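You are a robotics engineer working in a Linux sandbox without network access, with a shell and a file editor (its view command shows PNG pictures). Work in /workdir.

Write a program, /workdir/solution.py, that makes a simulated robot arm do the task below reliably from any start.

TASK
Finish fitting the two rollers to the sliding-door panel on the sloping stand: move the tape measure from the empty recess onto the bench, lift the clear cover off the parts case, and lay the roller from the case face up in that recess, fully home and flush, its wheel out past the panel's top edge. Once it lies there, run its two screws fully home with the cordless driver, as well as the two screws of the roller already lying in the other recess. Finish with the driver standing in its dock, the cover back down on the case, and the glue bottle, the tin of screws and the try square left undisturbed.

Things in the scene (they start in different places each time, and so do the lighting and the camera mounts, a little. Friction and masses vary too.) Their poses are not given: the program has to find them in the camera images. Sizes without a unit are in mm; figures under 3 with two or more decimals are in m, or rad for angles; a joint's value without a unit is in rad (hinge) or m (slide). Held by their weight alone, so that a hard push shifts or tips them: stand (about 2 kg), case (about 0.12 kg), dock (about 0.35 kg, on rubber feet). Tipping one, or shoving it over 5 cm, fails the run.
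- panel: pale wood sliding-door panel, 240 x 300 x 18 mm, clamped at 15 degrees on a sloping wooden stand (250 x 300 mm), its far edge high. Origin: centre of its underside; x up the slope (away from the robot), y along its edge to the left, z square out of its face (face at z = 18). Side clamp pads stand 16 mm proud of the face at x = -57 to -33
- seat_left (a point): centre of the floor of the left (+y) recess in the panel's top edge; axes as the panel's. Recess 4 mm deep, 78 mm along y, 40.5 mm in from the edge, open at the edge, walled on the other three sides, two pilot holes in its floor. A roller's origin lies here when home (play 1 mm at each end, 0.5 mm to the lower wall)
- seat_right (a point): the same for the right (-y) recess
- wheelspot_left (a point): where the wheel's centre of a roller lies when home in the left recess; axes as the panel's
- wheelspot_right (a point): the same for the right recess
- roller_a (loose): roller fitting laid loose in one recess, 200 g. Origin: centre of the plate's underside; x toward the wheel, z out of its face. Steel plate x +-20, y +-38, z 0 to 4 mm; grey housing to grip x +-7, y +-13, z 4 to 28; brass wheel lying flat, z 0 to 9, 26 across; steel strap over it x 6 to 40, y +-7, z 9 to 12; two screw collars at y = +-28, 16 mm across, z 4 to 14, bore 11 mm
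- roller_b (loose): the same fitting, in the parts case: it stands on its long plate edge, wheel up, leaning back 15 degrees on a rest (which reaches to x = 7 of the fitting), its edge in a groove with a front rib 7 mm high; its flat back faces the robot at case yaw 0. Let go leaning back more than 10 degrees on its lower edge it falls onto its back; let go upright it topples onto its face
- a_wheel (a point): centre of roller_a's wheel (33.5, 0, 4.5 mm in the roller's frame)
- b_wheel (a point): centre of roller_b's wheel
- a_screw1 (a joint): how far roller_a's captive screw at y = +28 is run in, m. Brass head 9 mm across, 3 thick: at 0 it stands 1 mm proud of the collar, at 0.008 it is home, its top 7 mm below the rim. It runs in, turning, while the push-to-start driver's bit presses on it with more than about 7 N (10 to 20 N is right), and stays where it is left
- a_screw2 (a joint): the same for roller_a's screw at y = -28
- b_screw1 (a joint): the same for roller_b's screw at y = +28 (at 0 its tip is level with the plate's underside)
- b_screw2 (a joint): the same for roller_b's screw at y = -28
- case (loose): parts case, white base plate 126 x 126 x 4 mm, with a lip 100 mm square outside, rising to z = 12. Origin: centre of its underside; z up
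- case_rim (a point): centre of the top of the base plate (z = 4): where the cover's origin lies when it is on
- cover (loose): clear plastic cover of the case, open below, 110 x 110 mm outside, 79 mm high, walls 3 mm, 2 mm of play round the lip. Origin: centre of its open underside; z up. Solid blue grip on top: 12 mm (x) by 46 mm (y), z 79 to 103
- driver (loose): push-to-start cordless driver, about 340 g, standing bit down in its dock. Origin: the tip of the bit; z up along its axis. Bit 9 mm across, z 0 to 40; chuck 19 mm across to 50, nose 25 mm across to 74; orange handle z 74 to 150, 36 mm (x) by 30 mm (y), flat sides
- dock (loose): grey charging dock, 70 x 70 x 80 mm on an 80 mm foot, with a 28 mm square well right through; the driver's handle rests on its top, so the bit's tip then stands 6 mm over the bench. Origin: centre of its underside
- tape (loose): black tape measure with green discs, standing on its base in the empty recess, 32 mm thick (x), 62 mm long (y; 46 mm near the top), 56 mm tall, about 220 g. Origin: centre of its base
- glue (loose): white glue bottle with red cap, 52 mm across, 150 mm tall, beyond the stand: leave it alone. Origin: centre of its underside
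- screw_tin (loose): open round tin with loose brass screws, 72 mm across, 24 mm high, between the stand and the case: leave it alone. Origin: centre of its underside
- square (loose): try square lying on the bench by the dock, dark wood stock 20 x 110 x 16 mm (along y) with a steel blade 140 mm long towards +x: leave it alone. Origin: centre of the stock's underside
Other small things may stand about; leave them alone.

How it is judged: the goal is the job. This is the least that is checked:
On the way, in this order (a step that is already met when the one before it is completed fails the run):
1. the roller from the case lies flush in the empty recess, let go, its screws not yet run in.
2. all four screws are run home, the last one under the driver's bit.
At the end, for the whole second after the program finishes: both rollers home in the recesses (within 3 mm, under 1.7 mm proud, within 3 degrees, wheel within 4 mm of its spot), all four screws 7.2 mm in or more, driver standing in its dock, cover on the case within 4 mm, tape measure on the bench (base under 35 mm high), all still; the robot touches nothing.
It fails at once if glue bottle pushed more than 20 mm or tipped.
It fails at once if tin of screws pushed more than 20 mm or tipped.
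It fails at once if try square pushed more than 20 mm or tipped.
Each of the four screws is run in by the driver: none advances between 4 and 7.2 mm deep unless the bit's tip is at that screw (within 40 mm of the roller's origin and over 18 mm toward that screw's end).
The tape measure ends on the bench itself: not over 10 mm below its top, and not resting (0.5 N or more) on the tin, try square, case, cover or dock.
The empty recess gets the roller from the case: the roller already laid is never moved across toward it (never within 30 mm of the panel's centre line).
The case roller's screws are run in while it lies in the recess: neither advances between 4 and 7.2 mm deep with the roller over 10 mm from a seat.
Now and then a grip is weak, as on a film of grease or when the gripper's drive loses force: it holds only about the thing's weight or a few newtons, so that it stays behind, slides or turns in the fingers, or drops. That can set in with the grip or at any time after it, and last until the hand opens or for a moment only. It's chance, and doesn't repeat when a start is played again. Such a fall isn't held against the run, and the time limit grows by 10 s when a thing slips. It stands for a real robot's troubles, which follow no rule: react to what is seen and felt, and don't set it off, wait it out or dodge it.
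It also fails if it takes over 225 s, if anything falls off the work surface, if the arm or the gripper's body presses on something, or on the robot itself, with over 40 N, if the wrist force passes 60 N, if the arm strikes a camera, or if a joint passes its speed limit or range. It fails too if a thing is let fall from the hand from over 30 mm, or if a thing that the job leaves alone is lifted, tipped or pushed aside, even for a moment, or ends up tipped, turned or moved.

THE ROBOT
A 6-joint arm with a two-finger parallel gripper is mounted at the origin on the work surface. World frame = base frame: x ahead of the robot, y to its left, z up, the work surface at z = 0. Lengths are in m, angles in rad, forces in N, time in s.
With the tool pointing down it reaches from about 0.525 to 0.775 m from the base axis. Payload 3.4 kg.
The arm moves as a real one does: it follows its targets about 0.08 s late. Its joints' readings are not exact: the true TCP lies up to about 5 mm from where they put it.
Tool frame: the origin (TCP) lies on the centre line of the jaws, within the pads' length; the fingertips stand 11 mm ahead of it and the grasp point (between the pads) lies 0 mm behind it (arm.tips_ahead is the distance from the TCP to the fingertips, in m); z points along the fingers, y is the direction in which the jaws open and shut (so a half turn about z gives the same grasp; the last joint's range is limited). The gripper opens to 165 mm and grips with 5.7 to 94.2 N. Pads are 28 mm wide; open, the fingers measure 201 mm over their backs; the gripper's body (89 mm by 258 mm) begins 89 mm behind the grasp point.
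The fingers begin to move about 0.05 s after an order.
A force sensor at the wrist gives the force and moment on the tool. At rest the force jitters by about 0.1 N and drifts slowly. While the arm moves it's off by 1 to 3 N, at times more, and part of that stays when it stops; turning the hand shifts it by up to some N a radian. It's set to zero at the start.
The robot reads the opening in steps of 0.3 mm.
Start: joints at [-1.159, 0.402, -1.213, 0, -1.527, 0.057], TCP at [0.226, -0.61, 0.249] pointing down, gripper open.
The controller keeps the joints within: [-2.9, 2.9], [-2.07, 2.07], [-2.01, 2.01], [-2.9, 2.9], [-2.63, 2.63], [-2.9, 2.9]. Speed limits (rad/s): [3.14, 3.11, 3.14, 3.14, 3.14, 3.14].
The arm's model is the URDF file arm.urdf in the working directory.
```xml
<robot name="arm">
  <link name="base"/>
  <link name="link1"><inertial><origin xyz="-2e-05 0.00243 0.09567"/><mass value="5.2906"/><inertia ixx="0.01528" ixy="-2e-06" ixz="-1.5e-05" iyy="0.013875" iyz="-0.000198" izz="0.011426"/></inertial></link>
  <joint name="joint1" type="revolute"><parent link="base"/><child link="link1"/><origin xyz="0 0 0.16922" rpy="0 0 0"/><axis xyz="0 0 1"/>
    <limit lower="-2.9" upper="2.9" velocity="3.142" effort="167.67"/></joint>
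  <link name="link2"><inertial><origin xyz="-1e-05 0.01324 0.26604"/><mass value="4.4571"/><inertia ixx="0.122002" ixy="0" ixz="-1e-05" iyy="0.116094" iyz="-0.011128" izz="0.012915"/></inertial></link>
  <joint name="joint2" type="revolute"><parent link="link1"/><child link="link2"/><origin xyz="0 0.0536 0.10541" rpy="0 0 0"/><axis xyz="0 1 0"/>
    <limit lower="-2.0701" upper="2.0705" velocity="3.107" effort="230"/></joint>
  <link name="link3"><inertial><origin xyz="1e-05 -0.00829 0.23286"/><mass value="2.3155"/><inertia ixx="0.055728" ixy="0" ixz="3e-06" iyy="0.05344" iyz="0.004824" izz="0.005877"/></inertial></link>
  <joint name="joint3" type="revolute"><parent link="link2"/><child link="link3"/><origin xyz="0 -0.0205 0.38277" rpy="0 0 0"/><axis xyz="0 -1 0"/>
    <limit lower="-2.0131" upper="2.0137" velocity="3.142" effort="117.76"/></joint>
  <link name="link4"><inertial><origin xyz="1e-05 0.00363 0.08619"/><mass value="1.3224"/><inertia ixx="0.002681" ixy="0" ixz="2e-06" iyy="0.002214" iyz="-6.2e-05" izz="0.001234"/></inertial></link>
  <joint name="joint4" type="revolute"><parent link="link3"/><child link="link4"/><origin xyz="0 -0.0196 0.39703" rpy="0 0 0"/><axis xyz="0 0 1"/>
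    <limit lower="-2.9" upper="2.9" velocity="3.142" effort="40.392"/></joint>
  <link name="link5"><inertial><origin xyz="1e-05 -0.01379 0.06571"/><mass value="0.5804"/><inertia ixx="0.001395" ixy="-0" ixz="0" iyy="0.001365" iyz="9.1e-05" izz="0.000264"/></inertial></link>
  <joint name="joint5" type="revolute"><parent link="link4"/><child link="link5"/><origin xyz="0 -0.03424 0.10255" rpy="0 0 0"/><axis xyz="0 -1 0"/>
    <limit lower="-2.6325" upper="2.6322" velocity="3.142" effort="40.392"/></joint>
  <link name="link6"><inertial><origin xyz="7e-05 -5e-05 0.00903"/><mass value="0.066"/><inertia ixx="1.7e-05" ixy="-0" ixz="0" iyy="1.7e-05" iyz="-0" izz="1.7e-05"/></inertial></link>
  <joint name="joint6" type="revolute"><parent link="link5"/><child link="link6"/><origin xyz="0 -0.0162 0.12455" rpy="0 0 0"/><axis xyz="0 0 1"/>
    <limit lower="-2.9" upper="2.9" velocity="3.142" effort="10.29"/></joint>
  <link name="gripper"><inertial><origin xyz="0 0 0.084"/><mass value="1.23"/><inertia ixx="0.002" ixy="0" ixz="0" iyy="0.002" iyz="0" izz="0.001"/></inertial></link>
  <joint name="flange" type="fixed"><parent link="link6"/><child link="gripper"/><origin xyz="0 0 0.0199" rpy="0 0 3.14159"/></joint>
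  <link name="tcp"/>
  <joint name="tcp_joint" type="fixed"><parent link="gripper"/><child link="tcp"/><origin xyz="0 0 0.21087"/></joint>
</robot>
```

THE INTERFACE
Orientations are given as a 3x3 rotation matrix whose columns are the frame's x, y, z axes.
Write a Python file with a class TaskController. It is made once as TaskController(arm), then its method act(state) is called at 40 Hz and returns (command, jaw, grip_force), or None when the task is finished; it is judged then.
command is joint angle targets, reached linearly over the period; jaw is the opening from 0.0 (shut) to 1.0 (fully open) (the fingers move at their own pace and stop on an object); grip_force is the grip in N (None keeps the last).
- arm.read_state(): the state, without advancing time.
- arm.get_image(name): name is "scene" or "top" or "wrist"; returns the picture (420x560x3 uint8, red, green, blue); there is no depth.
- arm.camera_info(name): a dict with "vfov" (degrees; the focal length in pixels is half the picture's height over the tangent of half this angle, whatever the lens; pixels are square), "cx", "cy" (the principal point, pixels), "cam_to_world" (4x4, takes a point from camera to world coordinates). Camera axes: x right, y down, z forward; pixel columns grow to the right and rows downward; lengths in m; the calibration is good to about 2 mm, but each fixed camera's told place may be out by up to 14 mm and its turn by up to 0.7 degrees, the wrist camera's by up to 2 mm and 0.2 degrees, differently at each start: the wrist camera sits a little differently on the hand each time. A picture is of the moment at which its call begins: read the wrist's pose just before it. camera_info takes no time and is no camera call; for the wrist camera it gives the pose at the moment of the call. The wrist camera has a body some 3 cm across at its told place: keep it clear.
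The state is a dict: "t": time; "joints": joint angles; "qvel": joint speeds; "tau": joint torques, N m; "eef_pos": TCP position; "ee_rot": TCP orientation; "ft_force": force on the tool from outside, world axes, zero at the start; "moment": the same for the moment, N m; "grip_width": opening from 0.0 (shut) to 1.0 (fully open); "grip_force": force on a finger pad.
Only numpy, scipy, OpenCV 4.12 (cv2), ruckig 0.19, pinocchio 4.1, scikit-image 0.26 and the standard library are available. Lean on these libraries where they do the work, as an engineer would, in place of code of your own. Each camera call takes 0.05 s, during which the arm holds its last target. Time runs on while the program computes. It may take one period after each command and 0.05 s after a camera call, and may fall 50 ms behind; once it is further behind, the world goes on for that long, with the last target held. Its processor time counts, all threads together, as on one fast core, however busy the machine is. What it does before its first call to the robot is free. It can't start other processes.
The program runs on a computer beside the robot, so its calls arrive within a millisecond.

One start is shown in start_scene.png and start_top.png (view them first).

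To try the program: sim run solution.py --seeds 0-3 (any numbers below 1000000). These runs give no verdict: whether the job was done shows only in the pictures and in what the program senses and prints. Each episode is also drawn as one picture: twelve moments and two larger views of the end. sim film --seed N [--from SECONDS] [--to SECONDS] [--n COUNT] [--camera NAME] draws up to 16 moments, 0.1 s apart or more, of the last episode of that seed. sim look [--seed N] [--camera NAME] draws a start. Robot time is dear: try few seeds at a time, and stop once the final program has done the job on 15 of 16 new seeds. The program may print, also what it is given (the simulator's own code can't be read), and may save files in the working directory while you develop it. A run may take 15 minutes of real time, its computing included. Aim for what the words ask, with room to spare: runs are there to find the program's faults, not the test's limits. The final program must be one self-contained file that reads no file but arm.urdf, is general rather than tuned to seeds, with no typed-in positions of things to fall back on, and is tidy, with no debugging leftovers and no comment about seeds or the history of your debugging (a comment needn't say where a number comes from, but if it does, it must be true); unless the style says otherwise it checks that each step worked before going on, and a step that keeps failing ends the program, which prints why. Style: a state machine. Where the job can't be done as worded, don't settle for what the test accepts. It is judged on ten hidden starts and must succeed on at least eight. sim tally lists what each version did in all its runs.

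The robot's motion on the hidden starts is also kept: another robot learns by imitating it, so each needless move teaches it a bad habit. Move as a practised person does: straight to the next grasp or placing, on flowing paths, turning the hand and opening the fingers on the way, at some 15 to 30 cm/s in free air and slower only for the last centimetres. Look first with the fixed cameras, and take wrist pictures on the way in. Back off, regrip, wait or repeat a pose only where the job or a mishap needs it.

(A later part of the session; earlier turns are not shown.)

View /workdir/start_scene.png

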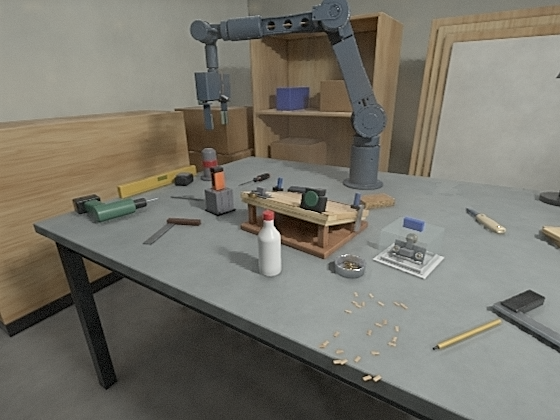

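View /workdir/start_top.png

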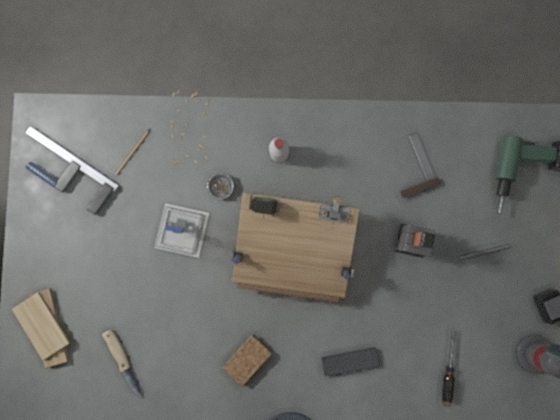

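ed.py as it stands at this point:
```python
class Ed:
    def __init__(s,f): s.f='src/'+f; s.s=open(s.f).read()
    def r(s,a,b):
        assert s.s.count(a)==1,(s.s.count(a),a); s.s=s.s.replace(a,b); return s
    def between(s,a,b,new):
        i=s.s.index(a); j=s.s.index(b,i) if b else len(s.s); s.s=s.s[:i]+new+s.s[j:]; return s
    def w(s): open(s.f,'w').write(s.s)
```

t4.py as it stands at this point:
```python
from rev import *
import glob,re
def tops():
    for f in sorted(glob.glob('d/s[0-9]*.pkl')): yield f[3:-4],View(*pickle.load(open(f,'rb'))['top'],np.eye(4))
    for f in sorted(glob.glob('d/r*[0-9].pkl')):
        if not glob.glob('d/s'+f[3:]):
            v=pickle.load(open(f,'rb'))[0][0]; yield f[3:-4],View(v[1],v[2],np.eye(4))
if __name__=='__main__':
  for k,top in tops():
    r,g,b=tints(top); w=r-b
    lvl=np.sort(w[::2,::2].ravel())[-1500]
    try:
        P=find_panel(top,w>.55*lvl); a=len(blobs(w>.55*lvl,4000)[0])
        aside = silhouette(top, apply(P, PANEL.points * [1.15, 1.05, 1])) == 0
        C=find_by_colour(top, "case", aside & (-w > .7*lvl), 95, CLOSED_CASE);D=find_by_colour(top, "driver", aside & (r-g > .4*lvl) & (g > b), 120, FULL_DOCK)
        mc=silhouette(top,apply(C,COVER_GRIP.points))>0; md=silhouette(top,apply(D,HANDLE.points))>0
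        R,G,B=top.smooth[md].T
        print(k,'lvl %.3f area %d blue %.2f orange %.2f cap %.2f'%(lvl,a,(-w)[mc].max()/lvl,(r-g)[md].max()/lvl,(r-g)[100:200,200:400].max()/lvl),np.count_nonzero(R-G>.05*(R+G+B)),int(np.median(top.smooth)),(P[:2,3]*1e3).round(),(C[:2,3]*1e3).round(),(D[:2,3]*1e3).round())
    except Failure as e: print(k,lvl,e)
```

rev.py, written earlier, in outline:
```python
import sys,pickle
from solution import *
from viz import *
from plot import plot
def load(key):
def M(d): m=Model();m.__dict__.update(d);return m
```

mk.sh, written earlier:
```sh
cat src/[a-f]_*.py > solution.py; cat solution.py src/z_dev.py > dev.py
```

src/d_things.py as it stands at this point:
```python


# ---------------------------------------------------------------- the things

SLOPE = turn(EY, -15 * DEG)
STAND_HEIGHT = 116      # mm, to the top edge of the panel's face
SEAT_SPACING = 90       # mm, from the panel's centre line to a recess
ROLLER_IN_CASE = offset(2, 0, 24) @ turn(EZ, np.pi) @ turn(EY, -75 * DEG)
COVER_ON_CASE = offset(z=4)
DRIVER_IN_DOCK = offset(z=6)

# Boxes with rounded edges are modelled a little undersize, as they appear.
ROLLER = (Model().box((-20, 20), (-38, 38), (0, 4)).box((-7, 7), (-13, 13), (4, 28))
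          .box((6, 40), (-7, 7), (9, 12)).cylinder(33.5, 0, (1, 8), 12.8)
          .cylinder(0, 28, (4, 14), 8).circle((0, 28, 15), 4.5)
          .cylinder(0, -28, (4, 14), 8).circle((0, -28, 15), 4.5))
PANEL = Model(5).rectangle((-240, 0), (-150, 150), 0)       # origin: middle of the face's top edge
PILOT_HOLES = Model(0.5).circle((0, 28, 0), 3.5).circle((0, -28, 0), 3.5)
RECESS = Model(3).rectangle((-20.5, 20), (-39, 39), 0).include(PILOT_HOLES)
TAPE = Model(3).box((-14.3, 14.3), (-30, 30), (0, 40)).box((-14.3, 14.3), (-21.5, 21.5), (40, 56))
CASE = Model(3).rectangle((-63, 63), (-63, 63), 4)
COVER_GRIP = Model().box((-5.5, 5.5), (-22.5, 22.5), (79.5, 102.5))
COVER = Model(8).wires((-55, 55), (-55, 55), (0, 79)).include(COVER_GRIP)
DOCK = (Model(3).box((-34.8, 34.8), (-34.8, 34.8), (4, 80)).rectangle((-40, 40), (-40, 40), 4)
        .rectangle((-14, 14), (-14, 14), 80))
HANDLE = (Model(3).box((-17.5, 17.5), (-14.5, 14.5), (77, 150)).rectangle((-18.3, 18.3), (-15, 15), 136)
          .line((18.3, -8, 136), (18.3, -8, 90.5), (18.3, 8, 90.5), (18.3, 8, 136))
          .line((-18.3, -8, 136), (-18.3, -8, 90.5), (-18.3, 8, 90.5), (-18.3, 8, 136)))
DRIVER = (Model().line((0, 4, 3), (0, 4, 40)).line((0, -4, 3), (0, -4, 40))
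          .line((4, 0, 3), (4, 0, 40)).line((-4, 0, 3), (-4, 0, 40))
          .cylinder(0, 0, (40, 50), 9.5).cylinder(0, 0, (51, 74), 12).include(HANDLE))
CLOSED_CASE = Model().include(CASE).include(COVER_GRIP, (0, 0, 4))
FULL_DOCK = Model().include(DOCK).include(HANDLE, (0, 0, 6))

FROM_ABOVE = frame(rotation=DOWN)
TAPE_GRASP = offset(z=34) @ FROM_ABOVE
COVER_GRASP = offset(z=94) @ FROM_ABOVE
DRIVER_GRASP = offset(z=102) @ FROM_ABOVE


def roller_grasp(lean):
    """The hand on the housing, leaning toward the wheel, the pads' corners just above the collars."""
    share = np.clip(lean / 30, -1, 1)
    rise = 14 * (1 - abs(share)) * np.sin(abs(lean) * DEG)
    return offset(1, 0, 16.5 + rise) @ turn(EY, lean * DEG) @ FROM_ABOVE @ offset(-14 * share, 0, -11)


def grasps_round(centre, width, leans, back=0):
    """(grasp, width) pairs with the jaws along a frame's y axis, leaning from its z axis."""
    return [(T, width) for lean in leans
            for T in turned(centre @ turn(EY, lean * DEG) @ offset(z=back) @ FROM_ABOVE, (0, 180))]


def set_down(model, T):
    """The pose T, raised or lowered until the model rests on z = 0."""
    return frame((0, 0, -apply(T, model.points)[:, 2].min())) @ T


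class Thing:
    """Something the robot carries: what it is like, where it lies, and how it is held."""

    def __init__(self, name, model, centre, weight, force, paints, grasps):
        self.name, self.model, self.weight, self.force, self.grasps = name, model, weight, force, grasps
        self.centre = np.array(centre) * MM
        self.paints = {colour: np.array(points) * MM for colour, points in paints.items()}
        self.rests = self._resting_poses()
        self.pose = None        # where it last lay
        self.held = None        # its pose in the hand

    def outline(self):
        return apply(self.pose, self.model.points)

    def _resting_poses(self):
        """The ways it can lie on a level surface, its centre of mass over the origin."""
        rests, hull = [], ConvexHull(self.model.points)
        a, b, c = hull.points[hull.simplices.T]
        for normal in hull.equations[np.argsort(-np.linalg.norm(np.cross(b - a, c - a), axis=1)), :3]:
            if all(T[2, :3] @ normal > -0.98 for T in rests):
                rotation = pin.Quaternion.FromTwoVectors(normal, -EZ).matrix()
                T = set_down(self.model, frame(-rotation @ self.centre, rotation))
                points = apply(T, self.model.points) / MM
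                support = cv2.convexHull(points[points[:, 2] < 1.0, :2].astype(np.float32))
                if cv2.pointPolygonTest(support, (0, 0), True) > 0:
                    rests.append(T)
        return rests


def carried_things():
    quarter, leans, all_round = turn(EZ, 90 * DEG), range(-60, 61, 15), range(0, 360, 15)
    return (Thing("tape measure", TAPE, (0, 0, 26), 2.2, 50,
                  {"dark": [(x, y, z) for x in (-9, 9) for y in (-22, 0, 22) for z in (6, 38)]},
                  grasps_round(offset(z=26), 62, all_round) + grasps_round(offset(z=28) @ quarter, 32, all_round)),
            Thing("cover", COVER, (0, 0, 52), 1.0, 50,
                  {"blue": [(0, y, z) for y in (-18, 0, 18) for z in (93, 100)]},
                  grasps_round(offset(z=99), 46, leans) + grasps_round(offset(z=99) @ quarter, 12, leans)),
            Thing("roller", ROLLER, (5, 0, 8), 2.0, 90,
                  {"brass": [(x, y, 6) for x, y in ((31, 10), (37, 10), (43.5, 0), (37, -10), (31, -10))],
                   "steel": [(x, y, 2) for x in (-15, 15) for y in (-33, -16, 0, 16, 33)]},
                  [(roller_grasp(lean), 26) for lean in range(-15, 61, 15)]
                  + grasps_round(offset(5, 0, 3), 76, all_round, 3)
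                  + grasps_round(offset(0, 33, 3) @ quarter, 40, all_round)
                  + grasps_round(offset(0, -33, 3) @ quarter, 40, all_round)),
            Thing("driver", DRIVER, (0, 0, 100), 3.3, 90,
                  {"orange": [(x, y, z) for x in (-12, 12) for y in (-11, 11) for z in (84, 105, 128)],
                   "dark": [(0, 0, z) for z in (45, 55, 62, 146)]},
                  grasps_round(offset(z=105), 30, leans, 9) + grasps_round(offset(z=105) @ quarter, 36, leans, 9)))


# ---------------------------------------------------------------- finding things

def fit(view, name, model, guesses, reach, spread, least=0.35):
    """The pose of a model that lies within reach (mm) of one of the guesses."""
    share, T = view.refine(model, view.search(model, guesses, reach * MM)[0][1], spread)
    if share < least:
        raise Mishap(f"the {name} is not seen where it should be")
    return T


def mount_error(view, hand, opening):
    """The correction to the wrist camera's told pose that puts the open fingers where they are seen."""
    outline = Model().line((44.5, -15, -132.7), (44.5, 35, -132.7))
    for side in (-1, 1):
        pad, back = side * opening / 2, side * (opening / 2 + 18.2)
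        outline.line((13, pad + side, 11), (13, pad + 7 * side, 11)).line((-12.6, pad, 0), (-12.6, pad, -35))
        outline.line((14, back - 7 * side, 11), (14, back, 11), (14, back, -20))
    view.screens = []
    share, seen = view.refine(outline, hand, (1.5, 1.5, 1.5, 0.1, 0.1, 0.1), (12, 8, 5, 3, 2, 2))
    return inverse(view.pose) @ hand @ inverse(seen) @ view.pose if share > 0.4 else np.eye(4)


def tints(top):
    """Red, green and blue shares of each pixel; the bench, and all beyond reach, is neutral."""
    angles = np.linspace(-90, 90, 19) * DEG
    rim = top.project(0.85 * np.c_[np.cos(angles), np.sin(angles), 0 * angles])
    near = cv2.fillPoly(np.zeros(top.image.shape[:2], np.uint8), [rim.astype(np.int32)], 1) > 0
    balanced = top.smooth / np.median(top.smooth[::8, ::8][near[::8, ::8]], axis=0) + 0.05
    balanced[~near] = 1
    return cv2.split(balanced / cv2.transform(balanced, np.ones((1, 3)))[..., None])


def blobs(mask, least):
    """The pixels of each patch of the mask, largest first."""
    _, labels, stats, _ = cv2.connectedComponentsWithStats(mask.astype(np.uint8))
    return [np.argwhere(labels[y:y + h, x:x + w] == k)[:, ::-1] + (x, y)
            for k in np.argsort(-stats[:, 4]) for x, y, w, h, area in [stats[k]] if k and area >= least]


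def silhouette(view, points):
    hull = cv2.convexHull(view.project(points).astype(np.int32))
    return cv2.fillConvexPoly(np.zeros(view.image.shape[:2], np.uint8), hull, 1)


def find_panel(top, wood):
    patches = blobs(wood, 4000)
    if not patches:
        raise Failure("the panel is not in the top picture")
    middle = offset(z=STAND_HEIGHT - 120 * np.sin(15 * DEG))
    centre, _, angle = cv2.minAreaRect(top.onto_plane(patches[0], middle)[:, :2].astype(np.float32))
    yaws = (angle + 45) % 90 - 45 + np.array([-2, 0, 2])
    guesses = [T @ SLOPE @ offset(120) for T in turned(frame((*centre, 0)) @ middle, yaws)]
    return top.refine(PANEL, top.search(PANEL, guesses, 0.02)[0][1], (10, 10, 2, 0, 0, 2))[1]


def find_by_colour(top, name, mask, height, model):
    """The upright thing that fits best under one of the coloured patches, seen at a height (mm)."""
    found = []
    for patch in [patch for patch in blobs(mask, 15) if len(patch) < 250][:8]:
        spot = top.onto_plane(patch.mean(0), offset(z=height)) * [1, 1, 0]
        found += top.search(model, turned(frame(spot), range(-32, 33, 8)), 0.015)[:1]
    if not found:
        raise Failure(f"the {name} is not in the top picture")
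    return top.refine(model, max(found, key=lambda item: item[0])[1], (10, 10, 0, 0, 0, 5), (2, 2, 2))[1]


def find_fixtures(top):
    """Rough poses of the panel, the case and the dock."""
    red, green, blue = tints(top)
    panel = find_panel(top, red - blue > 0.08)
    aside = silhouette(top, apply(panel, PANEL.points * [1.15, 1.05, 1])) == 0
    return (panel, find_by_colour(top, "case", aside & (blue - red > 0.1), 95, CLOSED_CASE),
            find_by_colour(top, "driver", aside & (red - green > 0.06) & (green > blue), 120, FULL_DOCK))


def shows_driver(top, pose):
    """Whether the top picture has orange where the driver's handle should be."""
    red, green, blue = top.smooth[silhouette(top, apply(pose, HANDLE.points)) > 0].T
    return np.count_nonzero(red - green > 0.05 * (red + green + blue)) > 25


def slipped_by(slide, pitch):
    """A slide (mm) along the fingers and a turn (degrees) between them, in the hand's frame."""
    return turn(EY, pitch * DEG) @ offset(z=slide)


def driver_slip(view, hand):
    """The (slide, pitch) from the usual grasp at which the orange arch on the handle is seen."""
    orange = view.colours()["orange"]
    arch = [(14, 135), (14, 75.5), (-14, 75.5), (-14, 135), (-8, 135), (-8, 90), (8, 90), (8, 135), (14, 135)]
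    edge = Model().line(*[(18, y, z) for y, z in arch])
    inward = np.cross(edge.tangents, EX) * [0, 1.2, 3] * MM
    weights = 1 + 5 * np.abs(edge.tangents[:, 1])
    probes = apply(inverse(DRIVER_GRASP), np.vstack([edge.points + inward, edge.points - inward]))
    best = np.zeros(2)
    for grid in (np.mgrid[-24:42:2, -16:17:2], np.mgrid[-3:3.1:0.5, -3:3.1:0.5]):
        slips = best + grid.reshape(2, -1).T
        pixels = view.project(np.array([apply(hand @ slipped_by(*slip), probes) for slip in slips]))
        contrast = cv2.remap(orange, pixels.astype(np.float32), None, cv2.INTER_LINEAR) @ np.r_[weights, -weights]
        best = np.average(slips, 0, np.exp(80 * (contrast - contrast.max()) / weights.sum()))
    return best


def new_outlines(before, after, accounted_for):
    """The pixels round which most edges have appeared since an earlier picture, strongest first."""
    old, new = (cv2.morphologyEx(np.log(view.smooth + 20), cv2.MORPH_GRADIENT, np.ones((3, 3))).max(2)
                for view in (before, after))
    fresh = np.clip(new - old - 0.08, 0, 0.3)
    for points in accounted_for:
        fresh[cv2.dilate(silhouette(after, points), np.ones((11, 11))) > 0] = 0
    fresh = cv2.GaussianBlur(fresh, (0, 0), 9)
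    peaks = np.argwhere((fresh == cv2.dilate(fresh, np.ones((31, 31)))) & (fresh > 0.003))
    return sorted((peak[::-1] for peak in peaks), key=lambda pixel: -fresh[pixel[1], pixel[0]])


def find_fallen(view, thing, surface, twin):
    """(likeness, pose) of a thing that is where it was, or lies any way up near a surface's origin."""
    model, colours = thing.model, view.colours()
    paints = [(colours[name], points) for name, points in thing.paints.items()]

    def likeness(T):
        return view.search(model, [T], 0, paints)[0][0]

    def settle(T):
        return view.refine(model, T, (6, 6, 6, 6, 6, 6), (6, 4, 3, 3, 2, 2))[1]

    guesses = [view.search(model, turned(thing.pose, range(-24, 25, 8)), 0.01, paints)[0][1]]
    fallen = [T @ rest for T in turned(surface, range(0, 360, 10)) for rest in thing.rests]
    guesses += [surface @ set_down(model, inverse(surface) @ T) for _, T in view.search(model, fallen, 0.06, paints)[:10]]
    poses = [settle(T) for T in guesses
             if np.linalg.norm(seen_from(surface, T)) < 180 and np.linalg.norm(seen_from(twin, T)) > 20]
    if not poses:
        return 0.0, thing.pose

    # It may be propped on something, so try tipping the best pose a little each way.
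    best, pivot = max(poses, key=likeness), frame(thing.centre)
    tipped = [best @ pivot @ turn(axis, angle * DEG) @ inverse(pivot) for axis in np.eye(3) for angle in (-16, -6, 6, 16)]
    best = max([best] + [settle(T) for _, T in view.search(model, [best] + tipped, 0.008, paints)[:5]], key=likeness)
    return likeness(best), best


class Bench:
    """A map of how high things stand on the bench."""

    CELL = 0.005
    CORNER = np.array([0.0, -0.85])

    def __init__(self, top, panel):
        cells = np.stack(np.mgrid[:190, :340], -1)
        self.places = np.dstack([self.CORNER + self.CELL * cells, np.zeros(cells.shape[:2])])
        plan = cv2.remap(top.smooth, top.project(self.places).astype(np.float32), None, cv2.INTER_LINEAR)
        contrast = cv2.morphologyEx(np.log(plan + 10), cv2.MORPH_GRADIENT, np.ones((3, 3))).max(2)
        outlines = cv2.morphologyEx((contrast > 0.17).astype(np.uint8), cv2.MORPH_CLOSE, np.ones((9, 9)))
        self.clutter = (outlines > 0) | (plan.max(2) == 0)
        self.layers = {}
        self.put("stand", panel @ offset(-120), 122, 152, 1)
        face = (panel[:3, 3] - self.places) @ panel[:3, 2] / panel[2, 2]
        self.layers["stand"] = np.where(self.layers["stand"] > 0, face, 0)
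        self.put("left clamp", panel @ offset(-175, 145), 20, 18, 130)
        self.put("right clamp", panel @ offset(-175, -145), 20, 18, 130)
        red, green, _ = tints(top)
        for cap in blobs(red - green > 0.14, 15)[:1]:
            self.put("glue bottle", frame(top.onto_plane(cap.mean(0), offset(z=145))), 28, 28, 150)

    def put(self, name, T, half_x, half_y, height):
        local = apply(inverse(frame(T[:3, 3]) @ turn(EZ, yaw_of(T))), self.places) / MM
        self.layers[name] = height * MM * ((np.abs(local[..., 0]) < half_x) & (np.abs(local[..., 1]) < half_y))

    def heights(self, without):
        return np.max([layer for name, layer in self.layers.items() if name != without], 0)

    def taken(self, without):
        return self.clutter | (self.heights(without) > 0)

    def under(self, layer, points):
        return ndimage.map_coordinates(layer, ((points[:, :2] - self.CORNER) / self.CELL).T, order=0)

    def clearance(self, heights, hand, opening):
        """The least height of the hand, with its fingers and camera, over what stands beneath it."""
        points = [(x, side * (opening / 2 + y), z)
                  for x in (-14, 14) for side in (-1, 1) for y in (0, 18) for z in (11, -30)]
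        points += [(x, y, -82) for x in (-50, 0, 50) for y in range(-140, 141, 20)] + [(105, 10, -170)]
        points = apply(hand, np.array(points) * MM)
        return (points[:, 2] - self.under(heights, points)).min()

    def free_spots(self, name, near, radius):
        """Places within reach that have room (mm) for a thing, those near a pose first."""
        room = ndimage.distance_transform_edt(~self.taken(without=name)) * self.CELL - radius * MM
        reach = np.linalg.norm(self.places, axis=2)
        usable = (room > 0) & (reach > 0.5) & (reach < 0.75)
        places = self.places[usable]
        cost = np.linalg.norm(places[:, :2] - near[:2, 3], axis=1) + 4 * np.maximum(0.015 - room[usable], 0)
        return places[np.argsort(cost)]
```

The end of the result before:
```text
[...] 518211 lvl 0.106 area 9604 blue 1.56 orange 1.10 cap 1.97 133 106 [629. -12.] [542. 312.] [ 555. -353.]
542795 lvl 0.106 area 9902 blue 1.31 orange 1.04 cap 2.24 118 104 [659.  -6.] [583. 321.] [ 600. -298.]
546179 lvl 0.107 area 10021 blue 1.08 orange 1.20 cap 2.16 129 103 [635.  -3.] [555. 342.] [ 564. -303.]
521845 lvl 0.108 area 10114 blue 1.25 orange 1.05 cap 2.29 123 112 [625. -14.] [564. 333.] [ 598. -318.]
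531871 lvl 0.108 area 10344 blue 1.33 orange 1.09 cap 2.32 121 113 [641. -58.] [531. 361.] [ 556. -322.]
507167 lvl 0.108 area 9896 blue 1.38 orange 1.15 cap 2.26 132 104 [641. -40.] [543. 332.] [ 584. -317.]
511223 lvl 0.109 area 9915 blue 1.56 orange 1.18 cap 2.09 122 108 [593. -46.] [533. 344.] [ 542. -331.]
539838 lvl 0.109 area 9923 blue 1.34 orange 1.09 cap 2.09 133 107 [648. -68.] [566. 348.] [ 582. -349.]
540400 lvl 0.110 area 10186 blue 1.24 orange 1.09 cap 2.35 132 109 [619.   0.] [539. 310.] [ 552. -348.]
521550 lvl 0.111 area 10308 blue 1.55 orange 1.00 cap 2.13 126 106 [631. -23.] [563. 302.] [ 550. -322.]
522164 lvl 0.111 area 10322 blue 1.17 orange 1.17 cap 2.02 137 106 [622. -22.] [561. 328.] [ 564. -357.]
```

```bash
cd /workdir; python3 - <<'E'
from ed import *
Ed('d_things.py').r('red - blue > 0.08','red - blue > 0.053').r('blue - red > 0.1)','blue - red > 0.07)').r('red - green > 0.06)','red - green > 0.045)').w()
E
sh mk.sh; cat > t5.py <<'E'
from t4 import *
ims=[]
for k,top in tops():
    P,C,D=find_fixtures(top); im=cv2.resize(top.image[...,::-1],None,fx=1,fy=1)
    seat=lambda s:P@offset(-20,s*90,-4)
    v=[cv2.getRectSubPix(top.smooth,(15,7),top.project(apply(seat(s),.04*EZ))).mean() for s in (1,-1)]
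    for m,T in ((PANEL,P),(CASE,C),(DOCK,D)):
        for p in top.project(apply(T,top.visible(m,T)[0][::2])): im[int(round(p[1])),int(round(p[0]))]=(0,255,0)
    im=im[165:315,115:455].copy(); cv2.putText(im,'%s %d %d'%(k,*v),(2,12),0,.45,(0,255,255),1); ims.append(im)
while len(ims)%6: ims.append(0*ims[0])
cv2.imwrite('m.png',np.vstack([np.hstack(ims[i:i+6]) for i in range(0,len(ims),6)]))
E
python3 t5.py; grep -E "^seed|DEV met" o1.txt | cut -c1-90
```

View /workdir/m.png

```text
seed 11: ran (57.67 s, 0.19 s of it while the program computed)
      32.7 s  DEV met 2.5 stop 10.8 F [-0.6 -3.2 22. ] held [0. 0. 0.]
      36.4 s  DEV met 2.2 stop 10.4 F [-0.7  1.1 15.8] held [0. 0. 0.]
      40.3 s  DEV met 1.4 stop 9.6 F [-1.3  1.8 16.2] held [0. 0. 0.]
      44.0 s  DEV met 1.4 stop 9.4 F [-0.5  3.2 22.5] held [0. 0. 0.]
seed 12: ran (57.15 s, 0.17 s of it while the program computed)
      33.2 s  DEV met -0.6 stop 7.6 F [ 0.  -3.1 15.1] held [0. 0. 0.]
      36.5 s  DEV met -0.8 stop 7.4 F [-1.3  2.6 16.1] held [0. 0. 0.]
      40.3 s  DEV met -0.2 stop 7.2 F [-1.4  1.1 22.3] held [0. 0. 0.]
      43.7 s  DEV met -0.5 stop 7.2 F [-1.4  1.6 22.3] held [0. 0. 0.]
seed 13: ran (55.71 s, 0.08 s of it while the program computed)
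      31.8 s  DEV met 1.2 stop 8.1 F [-0.6 -1.4 21.4] held [0. 0. 0.]
      35.1 s  DEV met 0.6 stop 7.9 F [-1.5  1.5 19.7] held [0. 0. 0.]
      38.9 s  DEV met -0.6 stop 7.7 F [-0.7  1.6 22.6] held [0. 0. 0.]
      42.5 s  DEV met -0.9 stop 7.4 F [ 0.6  3.5 22.2] held [0. 0. 0.]
seed 14: ran (1.35 s)
seed 15: ran (57.92 s, 0.07 s of it while the program computed)
      32.8 s  DEV met 1.9 stop 10.2 F [-0.8 -1.3 21.9] held [0. 0. 0.]
      36.4 s  DEV met 1.7 stop 9.8 F [ 0.   1.3 14.3] held [0. 0. 0.]
      40.4 s  DEV met 2.5 stop 9.9 F [-0.6  2.5 21.5] held [0. 0. 0.]
      44.2 s  DEV met 2.3 stop 9.7 F [-0.   3.8 21.2] held [0. 0. 0.]
seed 16: ran (56.43 s)
      31.9 s  DEV met 1.3 stop 9.6 F [-0.1 -1.7 22.7] held [0. 0. 0.]
      35.5 s  DEV met 1.2 stop 9.4 F [-0.6  1.7 14.3] held [0. 0. 0.]
      39.5 s  DEV met 1.6 stop 9.2 F [-0.4  0.6 21.6] held [0. 0. 0.]
      43.1 s  DEV met 1.0 stop 9.2 F [-0.5  1.6 21.7] held [0. 0. 0.]
seed 17: ran (56.4 s, 0.07 s of it while the program computed)
      32.0 s  DEV met 1.0 stop 9.3 F [-1.7  0.4 21.4] held [0. 0. 0.]
      35.8 s  DEV met 0.9 stop 9.2 F [-0.3  0.9 22. ] held [0. 0. 0.]
      39.7 s  DEV met 1.8 stop 8.8 F [-0.1  2.6 21.5] held [0. 0. 0.]
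      43.1 s  DEV met 1.5 stop 8.7 F [-0.7  3.5 19.7] held [0. 0. 0.]
seed 18: ran (58.32 s, 0.09 s of it while the program computed)
      34.1 s  DEV met -0.5 stop 7.5 F [-0.6 -2.7 14.8] held [0. 0. 0.]
      37.6 s  DEV met -0.9 stop 7.4 F [-1.3  2.8 21.8] held [0. 0. 0.]
      41.4 s  DEV met -0.9 stop 7.4 F [-0.8  0.8 22.2] held [0. 0. 0.]
      44.8 s  DEV met -1.0 stop 7.3 F [-1.3  2.3 22.2] held [0. 0. 0.]
seed 19: ran (63.93 s)
      32.8 s  DEV met 2.4 stop 4.6 F [-0.6 -1.6 16.2] held [0. 0. 0.]
      35.4 s  DEV met 3.8 stop 4.6 F [-1.5 -0.5 19.6] held [0. 0. 0.]
      39.0 s  DEV met 4.5 stop 10.8 F [-0.6 -0.8 21.4] held [0. 0. 0.]
      43.0 s  DEV met 2.3 stop 10.5 F [-1.3 -1.  21.5] held [0. 0. 0.]
      46.9 s  DEV met 1.6 stop 9.5 F [-1.2 -0.7 15.2] held [0. 0. 0.]
      50.5 s  DEV met 2.6 stop 9.3 F [-0.   0.6 21.6] held [0. 0. 0.]
seed 20: ran (56.4 s, 0.1 s of it while the program computed)
      32.8 s  DEV met -0.9 stop 6.2 F [-0.5 -1.8 14.5] held [0. 0. 0.]
      36.0 s  DEV met -1.7 stop 6.1 F [ 0.6  0.5 15.3] held [0. 0. 0.]
      39.7 s  DEV met -2.0 stop 6.3 F [-2.6  3.3 22.3] held [0. 0. 0.]
      43.0 s  DEV met -2.1 stop 6.2 F [-1.5  3.8 22.4] held [0. 0. 0.]
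seed 21: ran (68.86 s, 0.06 s of it while the program computed)
      43.9 s  DEV met 8.8 stop 9.1 F [-2.2 -2.4 23. ] held [0. 0. 0.]
      47.6 s  DEV met 1.0 stop 8.9 F [-1.3  3.  21.9] held [0. 0. 0.]
      51.6 s  DEV met 0.7 stop 9.0 F [-0.9  1.4 21.6] held [0. 0. 0.]
      55.2 s  DEV met 0.6 stop 8.9 F [-0.8  1.7 21.6] held [0. 0. 0.]
seed 22: ran (57.26 s, 0.08 s of it while the program computed)
      32.0 s  DEV met 3.3 stop 10.3 F [-0.3 -2.5 21.4] held [0. 0. 0.]
      35.8 s  DEV met 1.9 stop 10.1 F [-0.4  0.4 22.2] held [0. 0. 0.]
      39.9 s  DEV met 1.3 stop 9.7 F [-1.  -0.1 21.8] held [0. 0. 0.]
      43.6 s  DEV met 1.2 stop 9.4 F [-1.   2.6 21.9] held [0. 0. 0.]
seed 11 drawn, picture: /workdir/pics/film_61_11.png
seed 12 drawn, picture: /workdir/pics/film_61_12.png
seed 13 drawn, picture: /workdir/pics/film_61_13.png
seed 15 drawn, picture: /workdir/pics/film_61_15.png
seed 16 drawn, picture: /workdir/pics/film_61_16.png
seed 17 drawn, picture: /workdir/pics/film_61_17.png
seed 18 drawn, picture: /workdir/pics/film_61_18.png
seed 19 drawn, picture: /workdir/pics/film_61_19.png
seed 20 drawn, picture: /workdir/pics/film_61_20.png
seed 21 drawn, picture: /workdir/pics/film_61_21.png
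seed 22 drawn, picture: /workdir/pics/film_61_22.png
```

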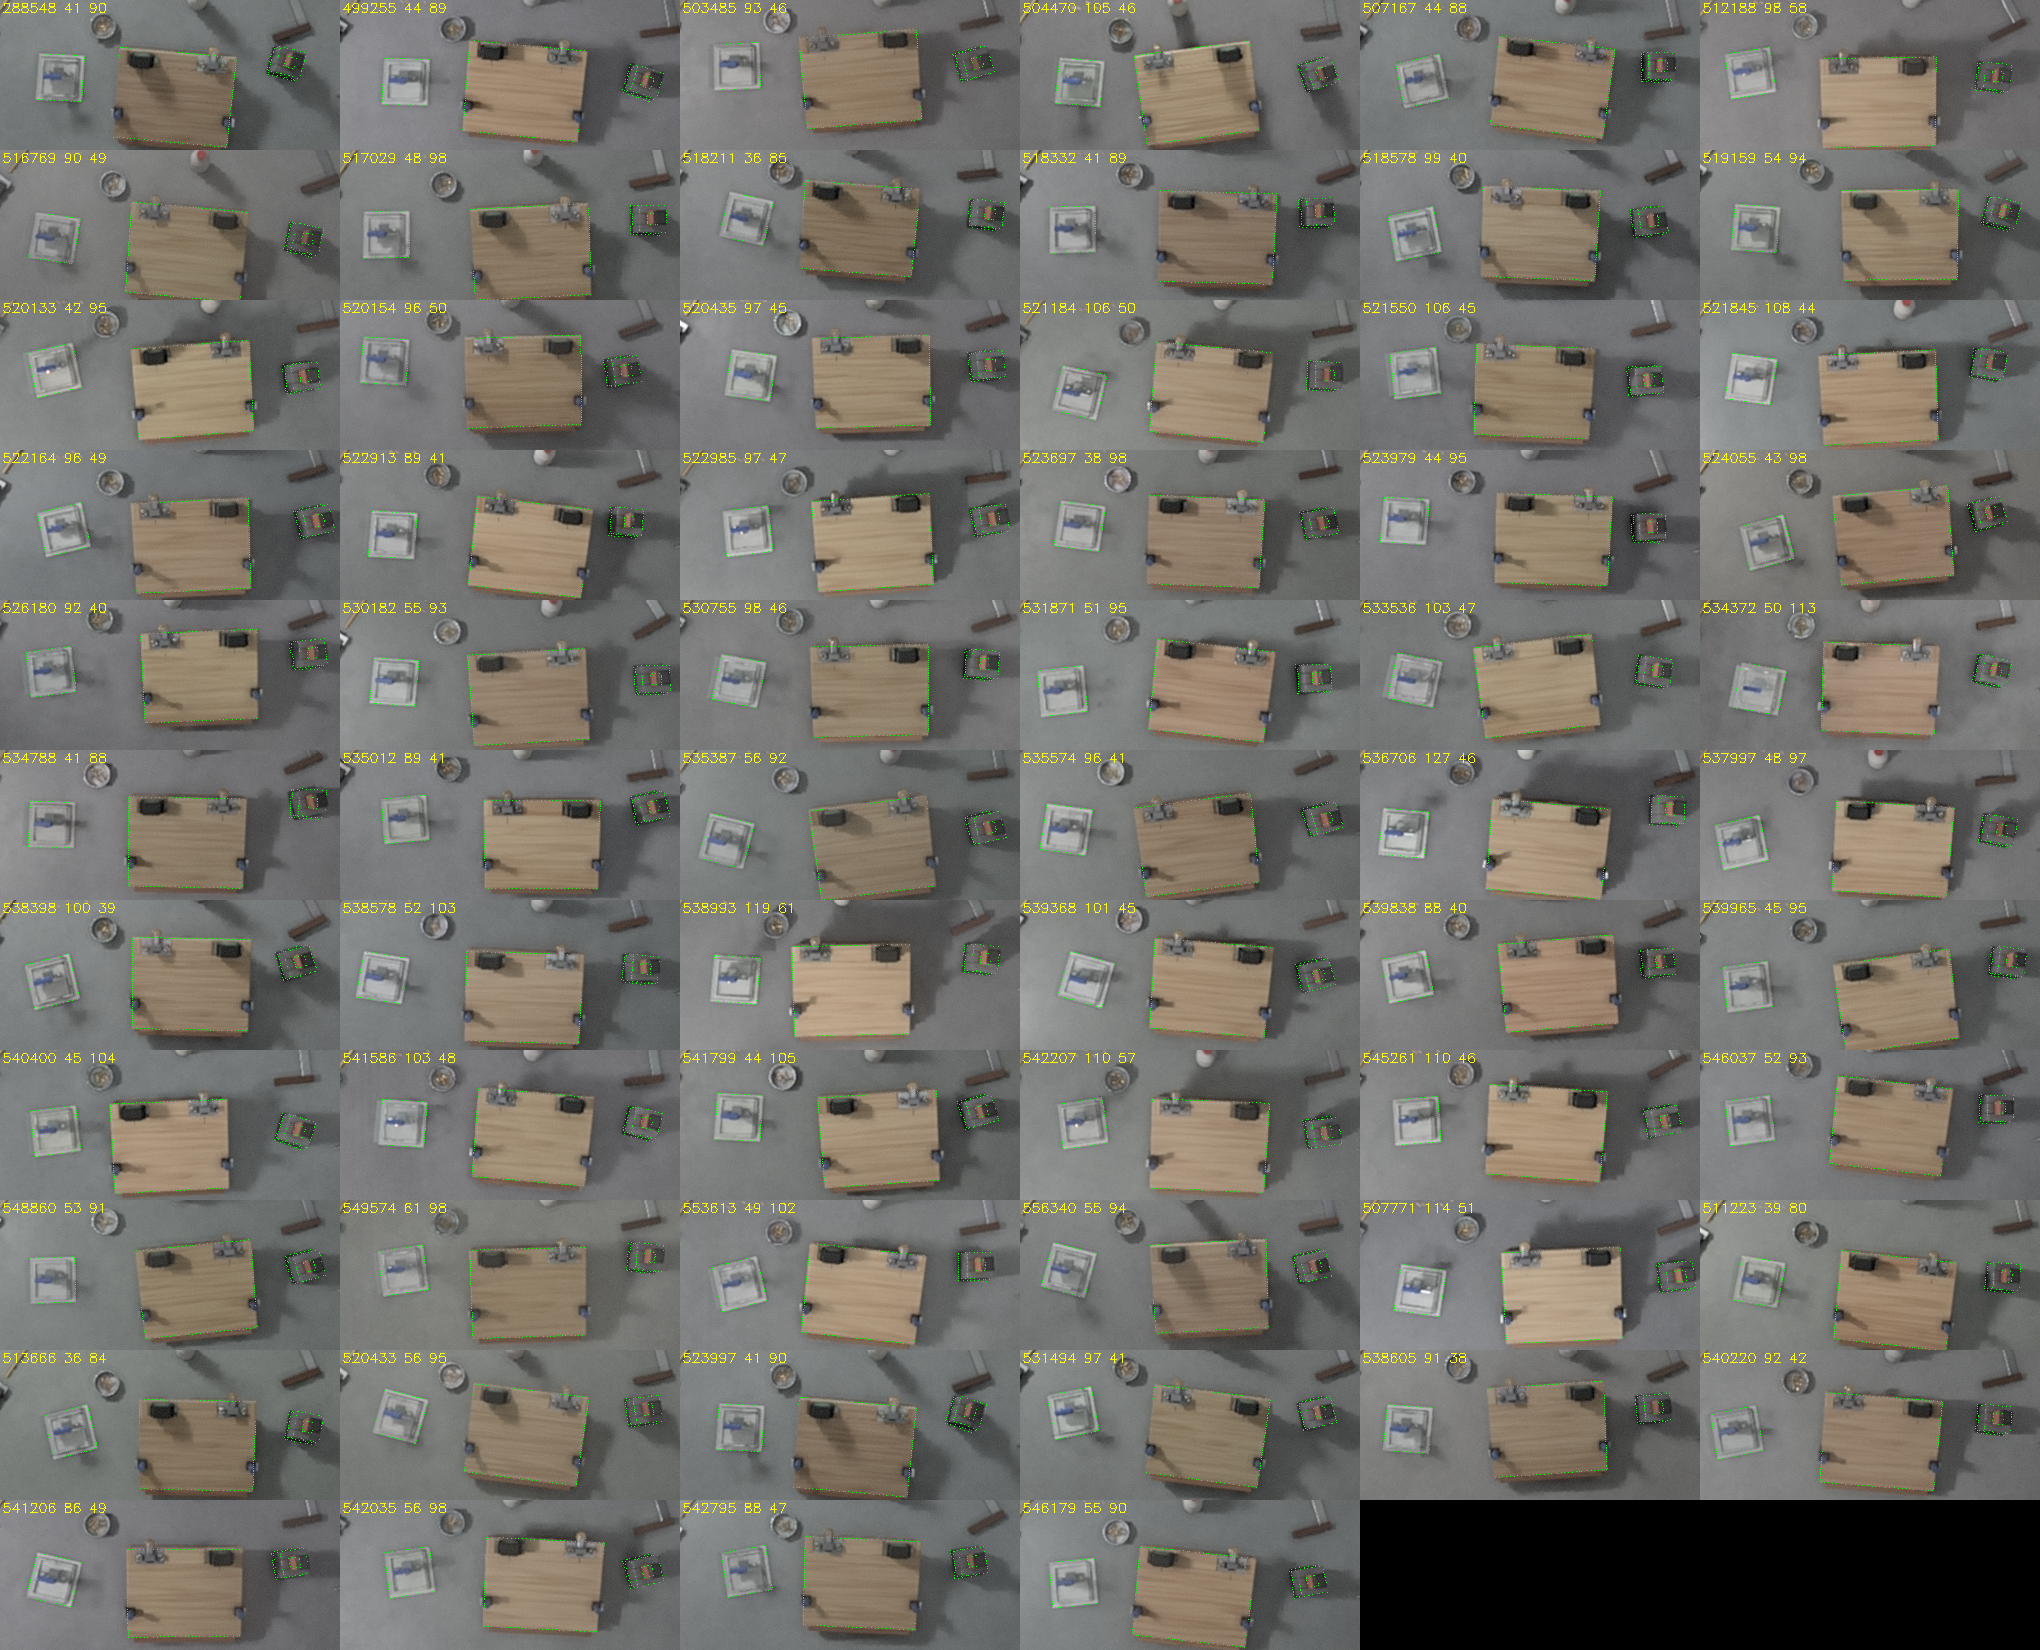

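```bash
cd /workdir; grep -E "^seed.*ran|key" o1.txt | paste - - | cut -c1-20,50-; python3 rev.py 546179 t 40.5 51
```

View /workdir/m.png

```text
seed 11: ran (57.67 gram computed)	    key 511223
seed 12: ran (57.15 gram computed)	    key 523997
seed 13: ran (55.71 gram computed)	    key 542795
seed 14: ran (1.35 s
seed 15: ran (57.92 gram computed)	    key 520433
seed 16: ran (56.43 
seed 17: ran (56.4 sram computed)	    key 542035
seed 18: ran (58.32 gram computed)	    key 531494
seed 19: ran (63.93 
seed 20: ran (56.4 sam computed)	    key 541206
seed 21: ran (68.86 gram computed)	    key 540220
seed 22: ran (57.26 gram computed)	    key 507771
```

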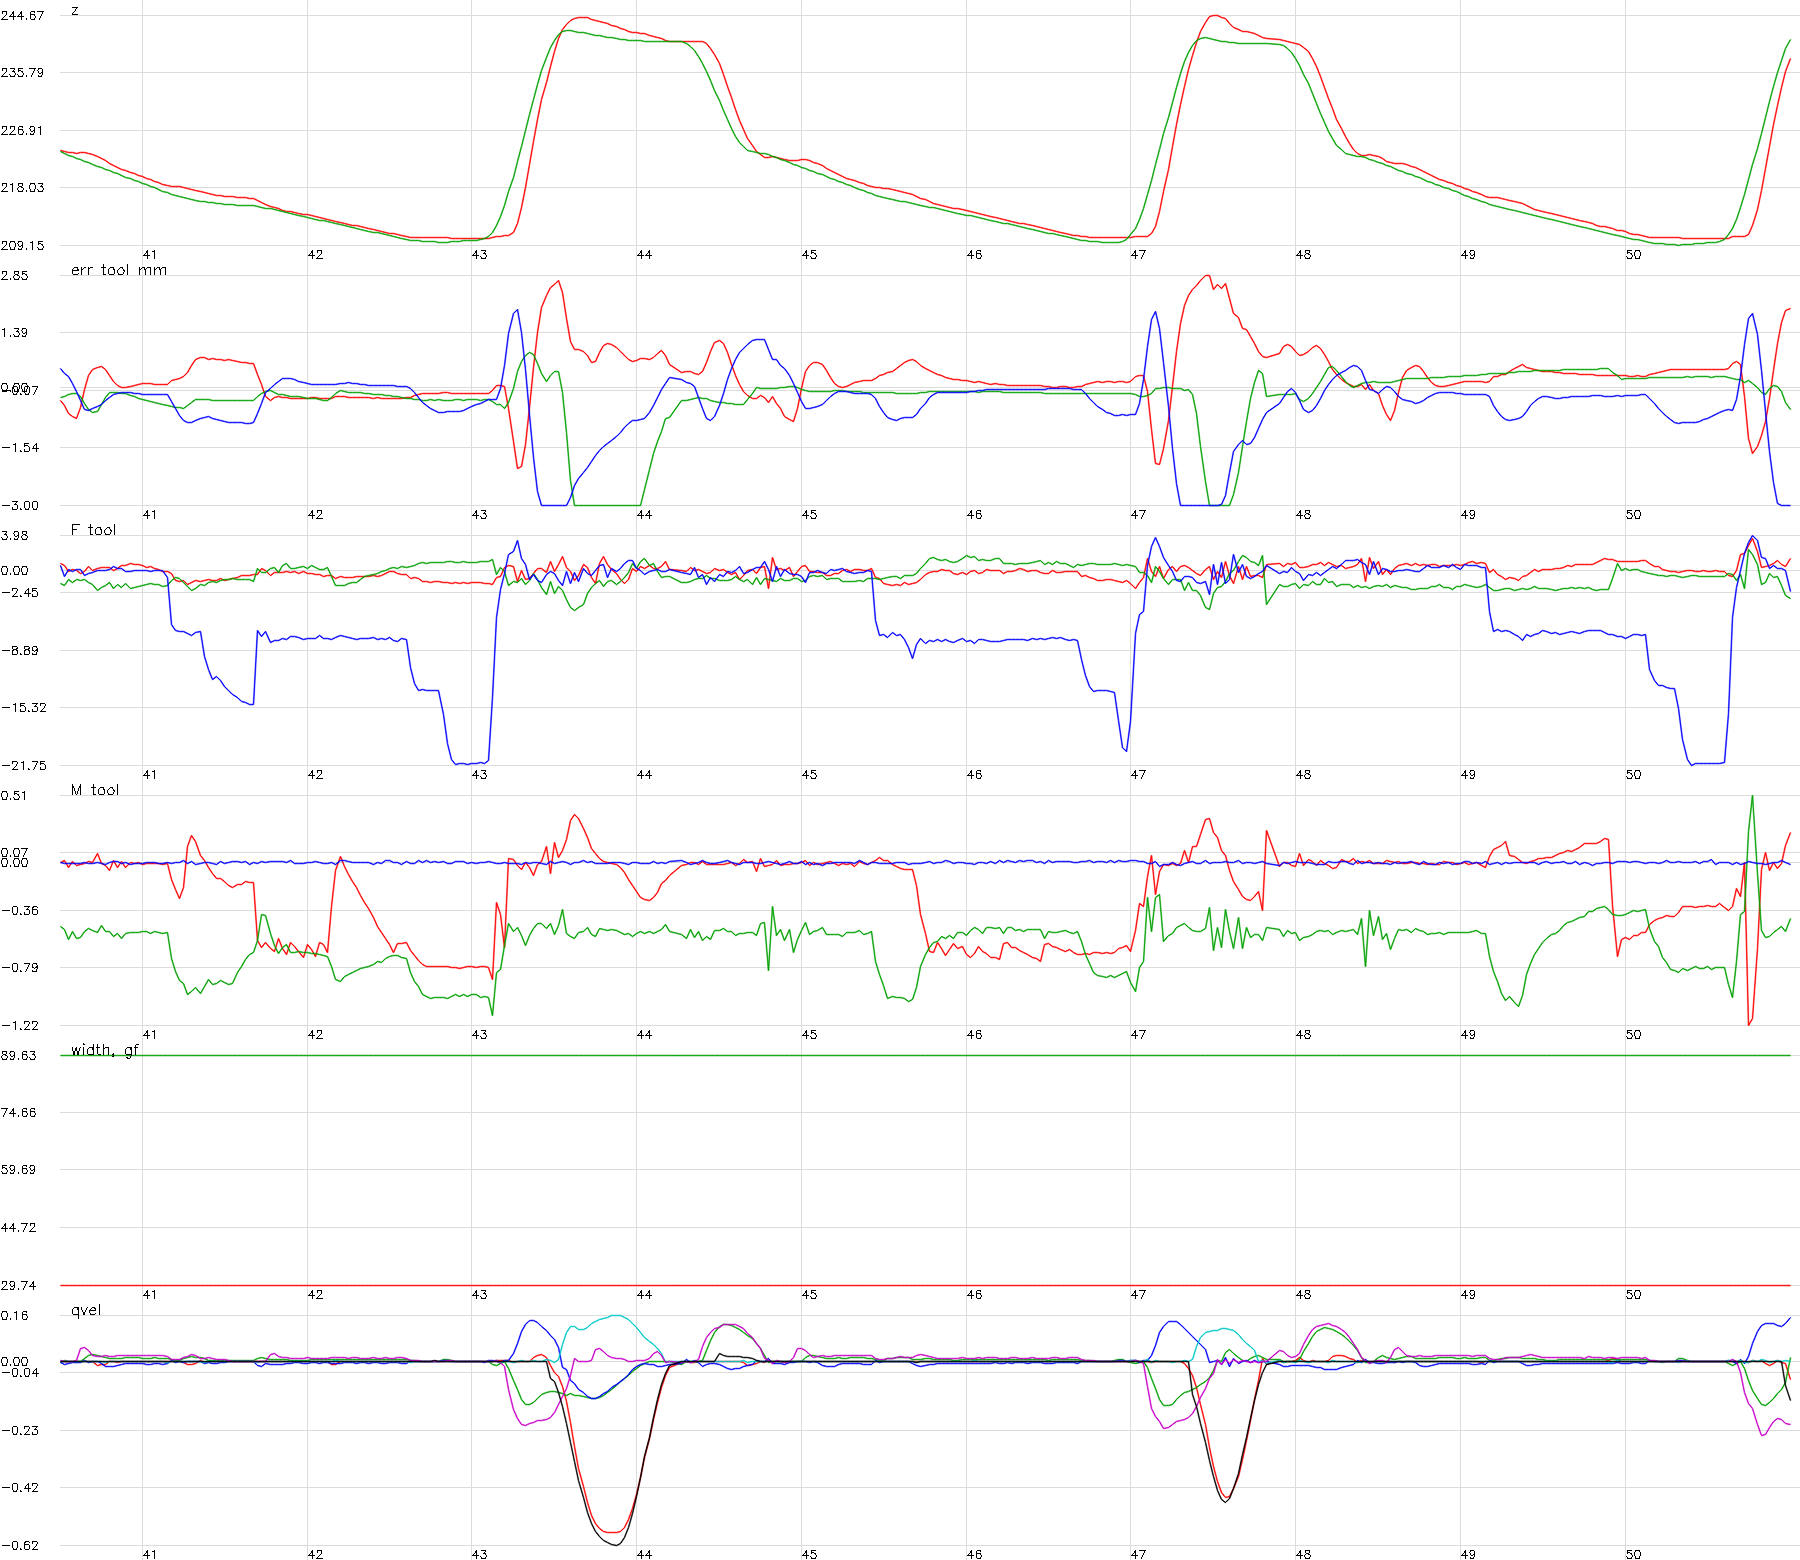

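```bash
cd /workdir; cat > t6.py <<'E'
from rev import *
for k in sys.argv[1:]:
    views,fits,tr,msgs=load(k); out=[]
    T=np.array([s['t'] for s in tr]); L=np.array([np.linalg.norm(s['load']) for s in tr])>0
    st=np.flatnonzero(L[1:]&~L[:-1]); en=np.flatnonzero(~L[1:]&L[:-1])
    for a,b in zip(st,en):
        m0=tr[a-8]['moment']; f=np.array([(s['ee_rot']@DOWN).T@np.cross(s['moment']-m0,s['ee_rot'][:,2])/.31 for s in tr[a:b]])
        z=np.array([-(s['ft_force']-s['tare'])@s['ee_rot'][:,2] for s in tr[a:b+3]])
        out.append('%s%s %.0f/%.0f %.1fs'%(f[4:12,:2].mean(0).round(1),f[-14:-6,:2].mean(0).round(1),z[:22].max(),z.max(),T[b]-T[a]))
    print(k,' | '.join(out))
E
python3 t6.py $(grep key o1.txt | awk '{print $2}')
```

```text
511223 [-1.2  0. ][-0.6 -1.3] 8/22 1.7s | [-1.3 -1.1][ 0.1 -0.3] 8/21 1.4s | [-1.5  0.1][-0.2  0. ] 8/21 1.5s | [-1.5  0. ][-0.3  1.2] 8/23 1.6s
523997 [-1.6 -0.9][ 0.4 -1.1] 8/20 1.4s | [-1.8 -0.1][-0.2  0.2] 8/21 1.5s | [-1.8  0. ][-1.1 -0.6] 8/23 1.5s | [-1.7  0.7][-1.3 -0.3] 8/22 1.6s
542795 [-1.2 -0.9][-0.2 -0.5] 8/22 1.4s | [-1.5 -1. ][-0.2 -0.2] 7/20 1.3s | [-1.7  0.4][-1.   0.5] 8/23 1.6s | [-0.7  1. ][0.  0.9] 7/22 1.6s
538605 
520433 [-1.1  0.2][-0.6 -0.5] 7/22 1.6s | [-1.2 -0.9][0.9 0. ] 8/17 1.5s | [-1.5 -0.2][-0.7  1.4] 7/22 1.5s | [-1.4  0.3][0.  1.7] 8/21 1.5s
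513666 [-1.  -0.8][-0.2 -0.5] 7/23 1.6s | [-1.1 -0.8][0.7 0. ] 7/18 1.5s | [-1.5  0.3][-0.8 -0.7] 8/22 1.5s | [-1.3  0.3][-0.5  0.5] 7/22 1.6s
542035 [-1.2 -0.8][-1.1  1.9] 8/22 1.6s | [-1.4 -0.4][-0.1 -1.3] 8/22 1.7s | [-1.5  0.6][-0.6  0.9] 8/22 1.4s | [-1.3  1. ][0.4 0.3] 7/20 1.3s
531494 [-1.8 -0.8][ 0.2 -0.5] 8/19 1.4s | [-1.6 -0.1][-1.3  0.6] 8/22 1.6s | [-1.7  0. ][-1.2 -0.4] 8/22 1.6s | [-1.1  0.8][-0.9 -0.6] 7/22 1.5s
546179 [-1.3  0.5][-0.8  0.1] 16/16 0.7s | [-1.8 -0.2][-1.7 -0.1] 20/20 0.4s | [-0.7 -2.1][-0.7 -0.6] 7/21 1.3s | [-1.3  0.1][-1.5 -2.5] 15/22 1.9s | [-1.4 -0.3][-0.  -2.1] 10/20 1.4s | [-1.3  0.2][-0.7 -1.3] 8/22 1.4s
541206 [-1.5  0.2][-0.   0.2] 7/18 1.2s | [-0.9  0.1][ 1.2 -1. ] 8/20 1.4s | [-1.6 -0.3][-1.8  2.2] 8/22 1.6s | [-1.8 -0.1][-1.6  0.8] 7/23 1.6s
540220 [ 0.  -1.1][ 0.1 -0.2] 7/9 1.7s | [-2.4 -1.6][-1.8 -1.2] 23/23 0.3s | [-1.1 -1. ][-0.9  1.2] 7/22 1.6s | [-1.5  0. ][-0.3 -0.2] 8/22 1.7s | [-1.5  0.6][-0.9 -0.2] 8/22 1.6s
507771 [-1.4 -1. ][-0.2 -1.7] 8/21 1.5s | [-1.6 -0.1][-0.9 -1.7] 7/22 1.6s | [-1.6  1.1][-0.6  1.2] 8/22 1.7s | [-1.2  1.4][-0.8  0.1] 7/22 1.6s
```

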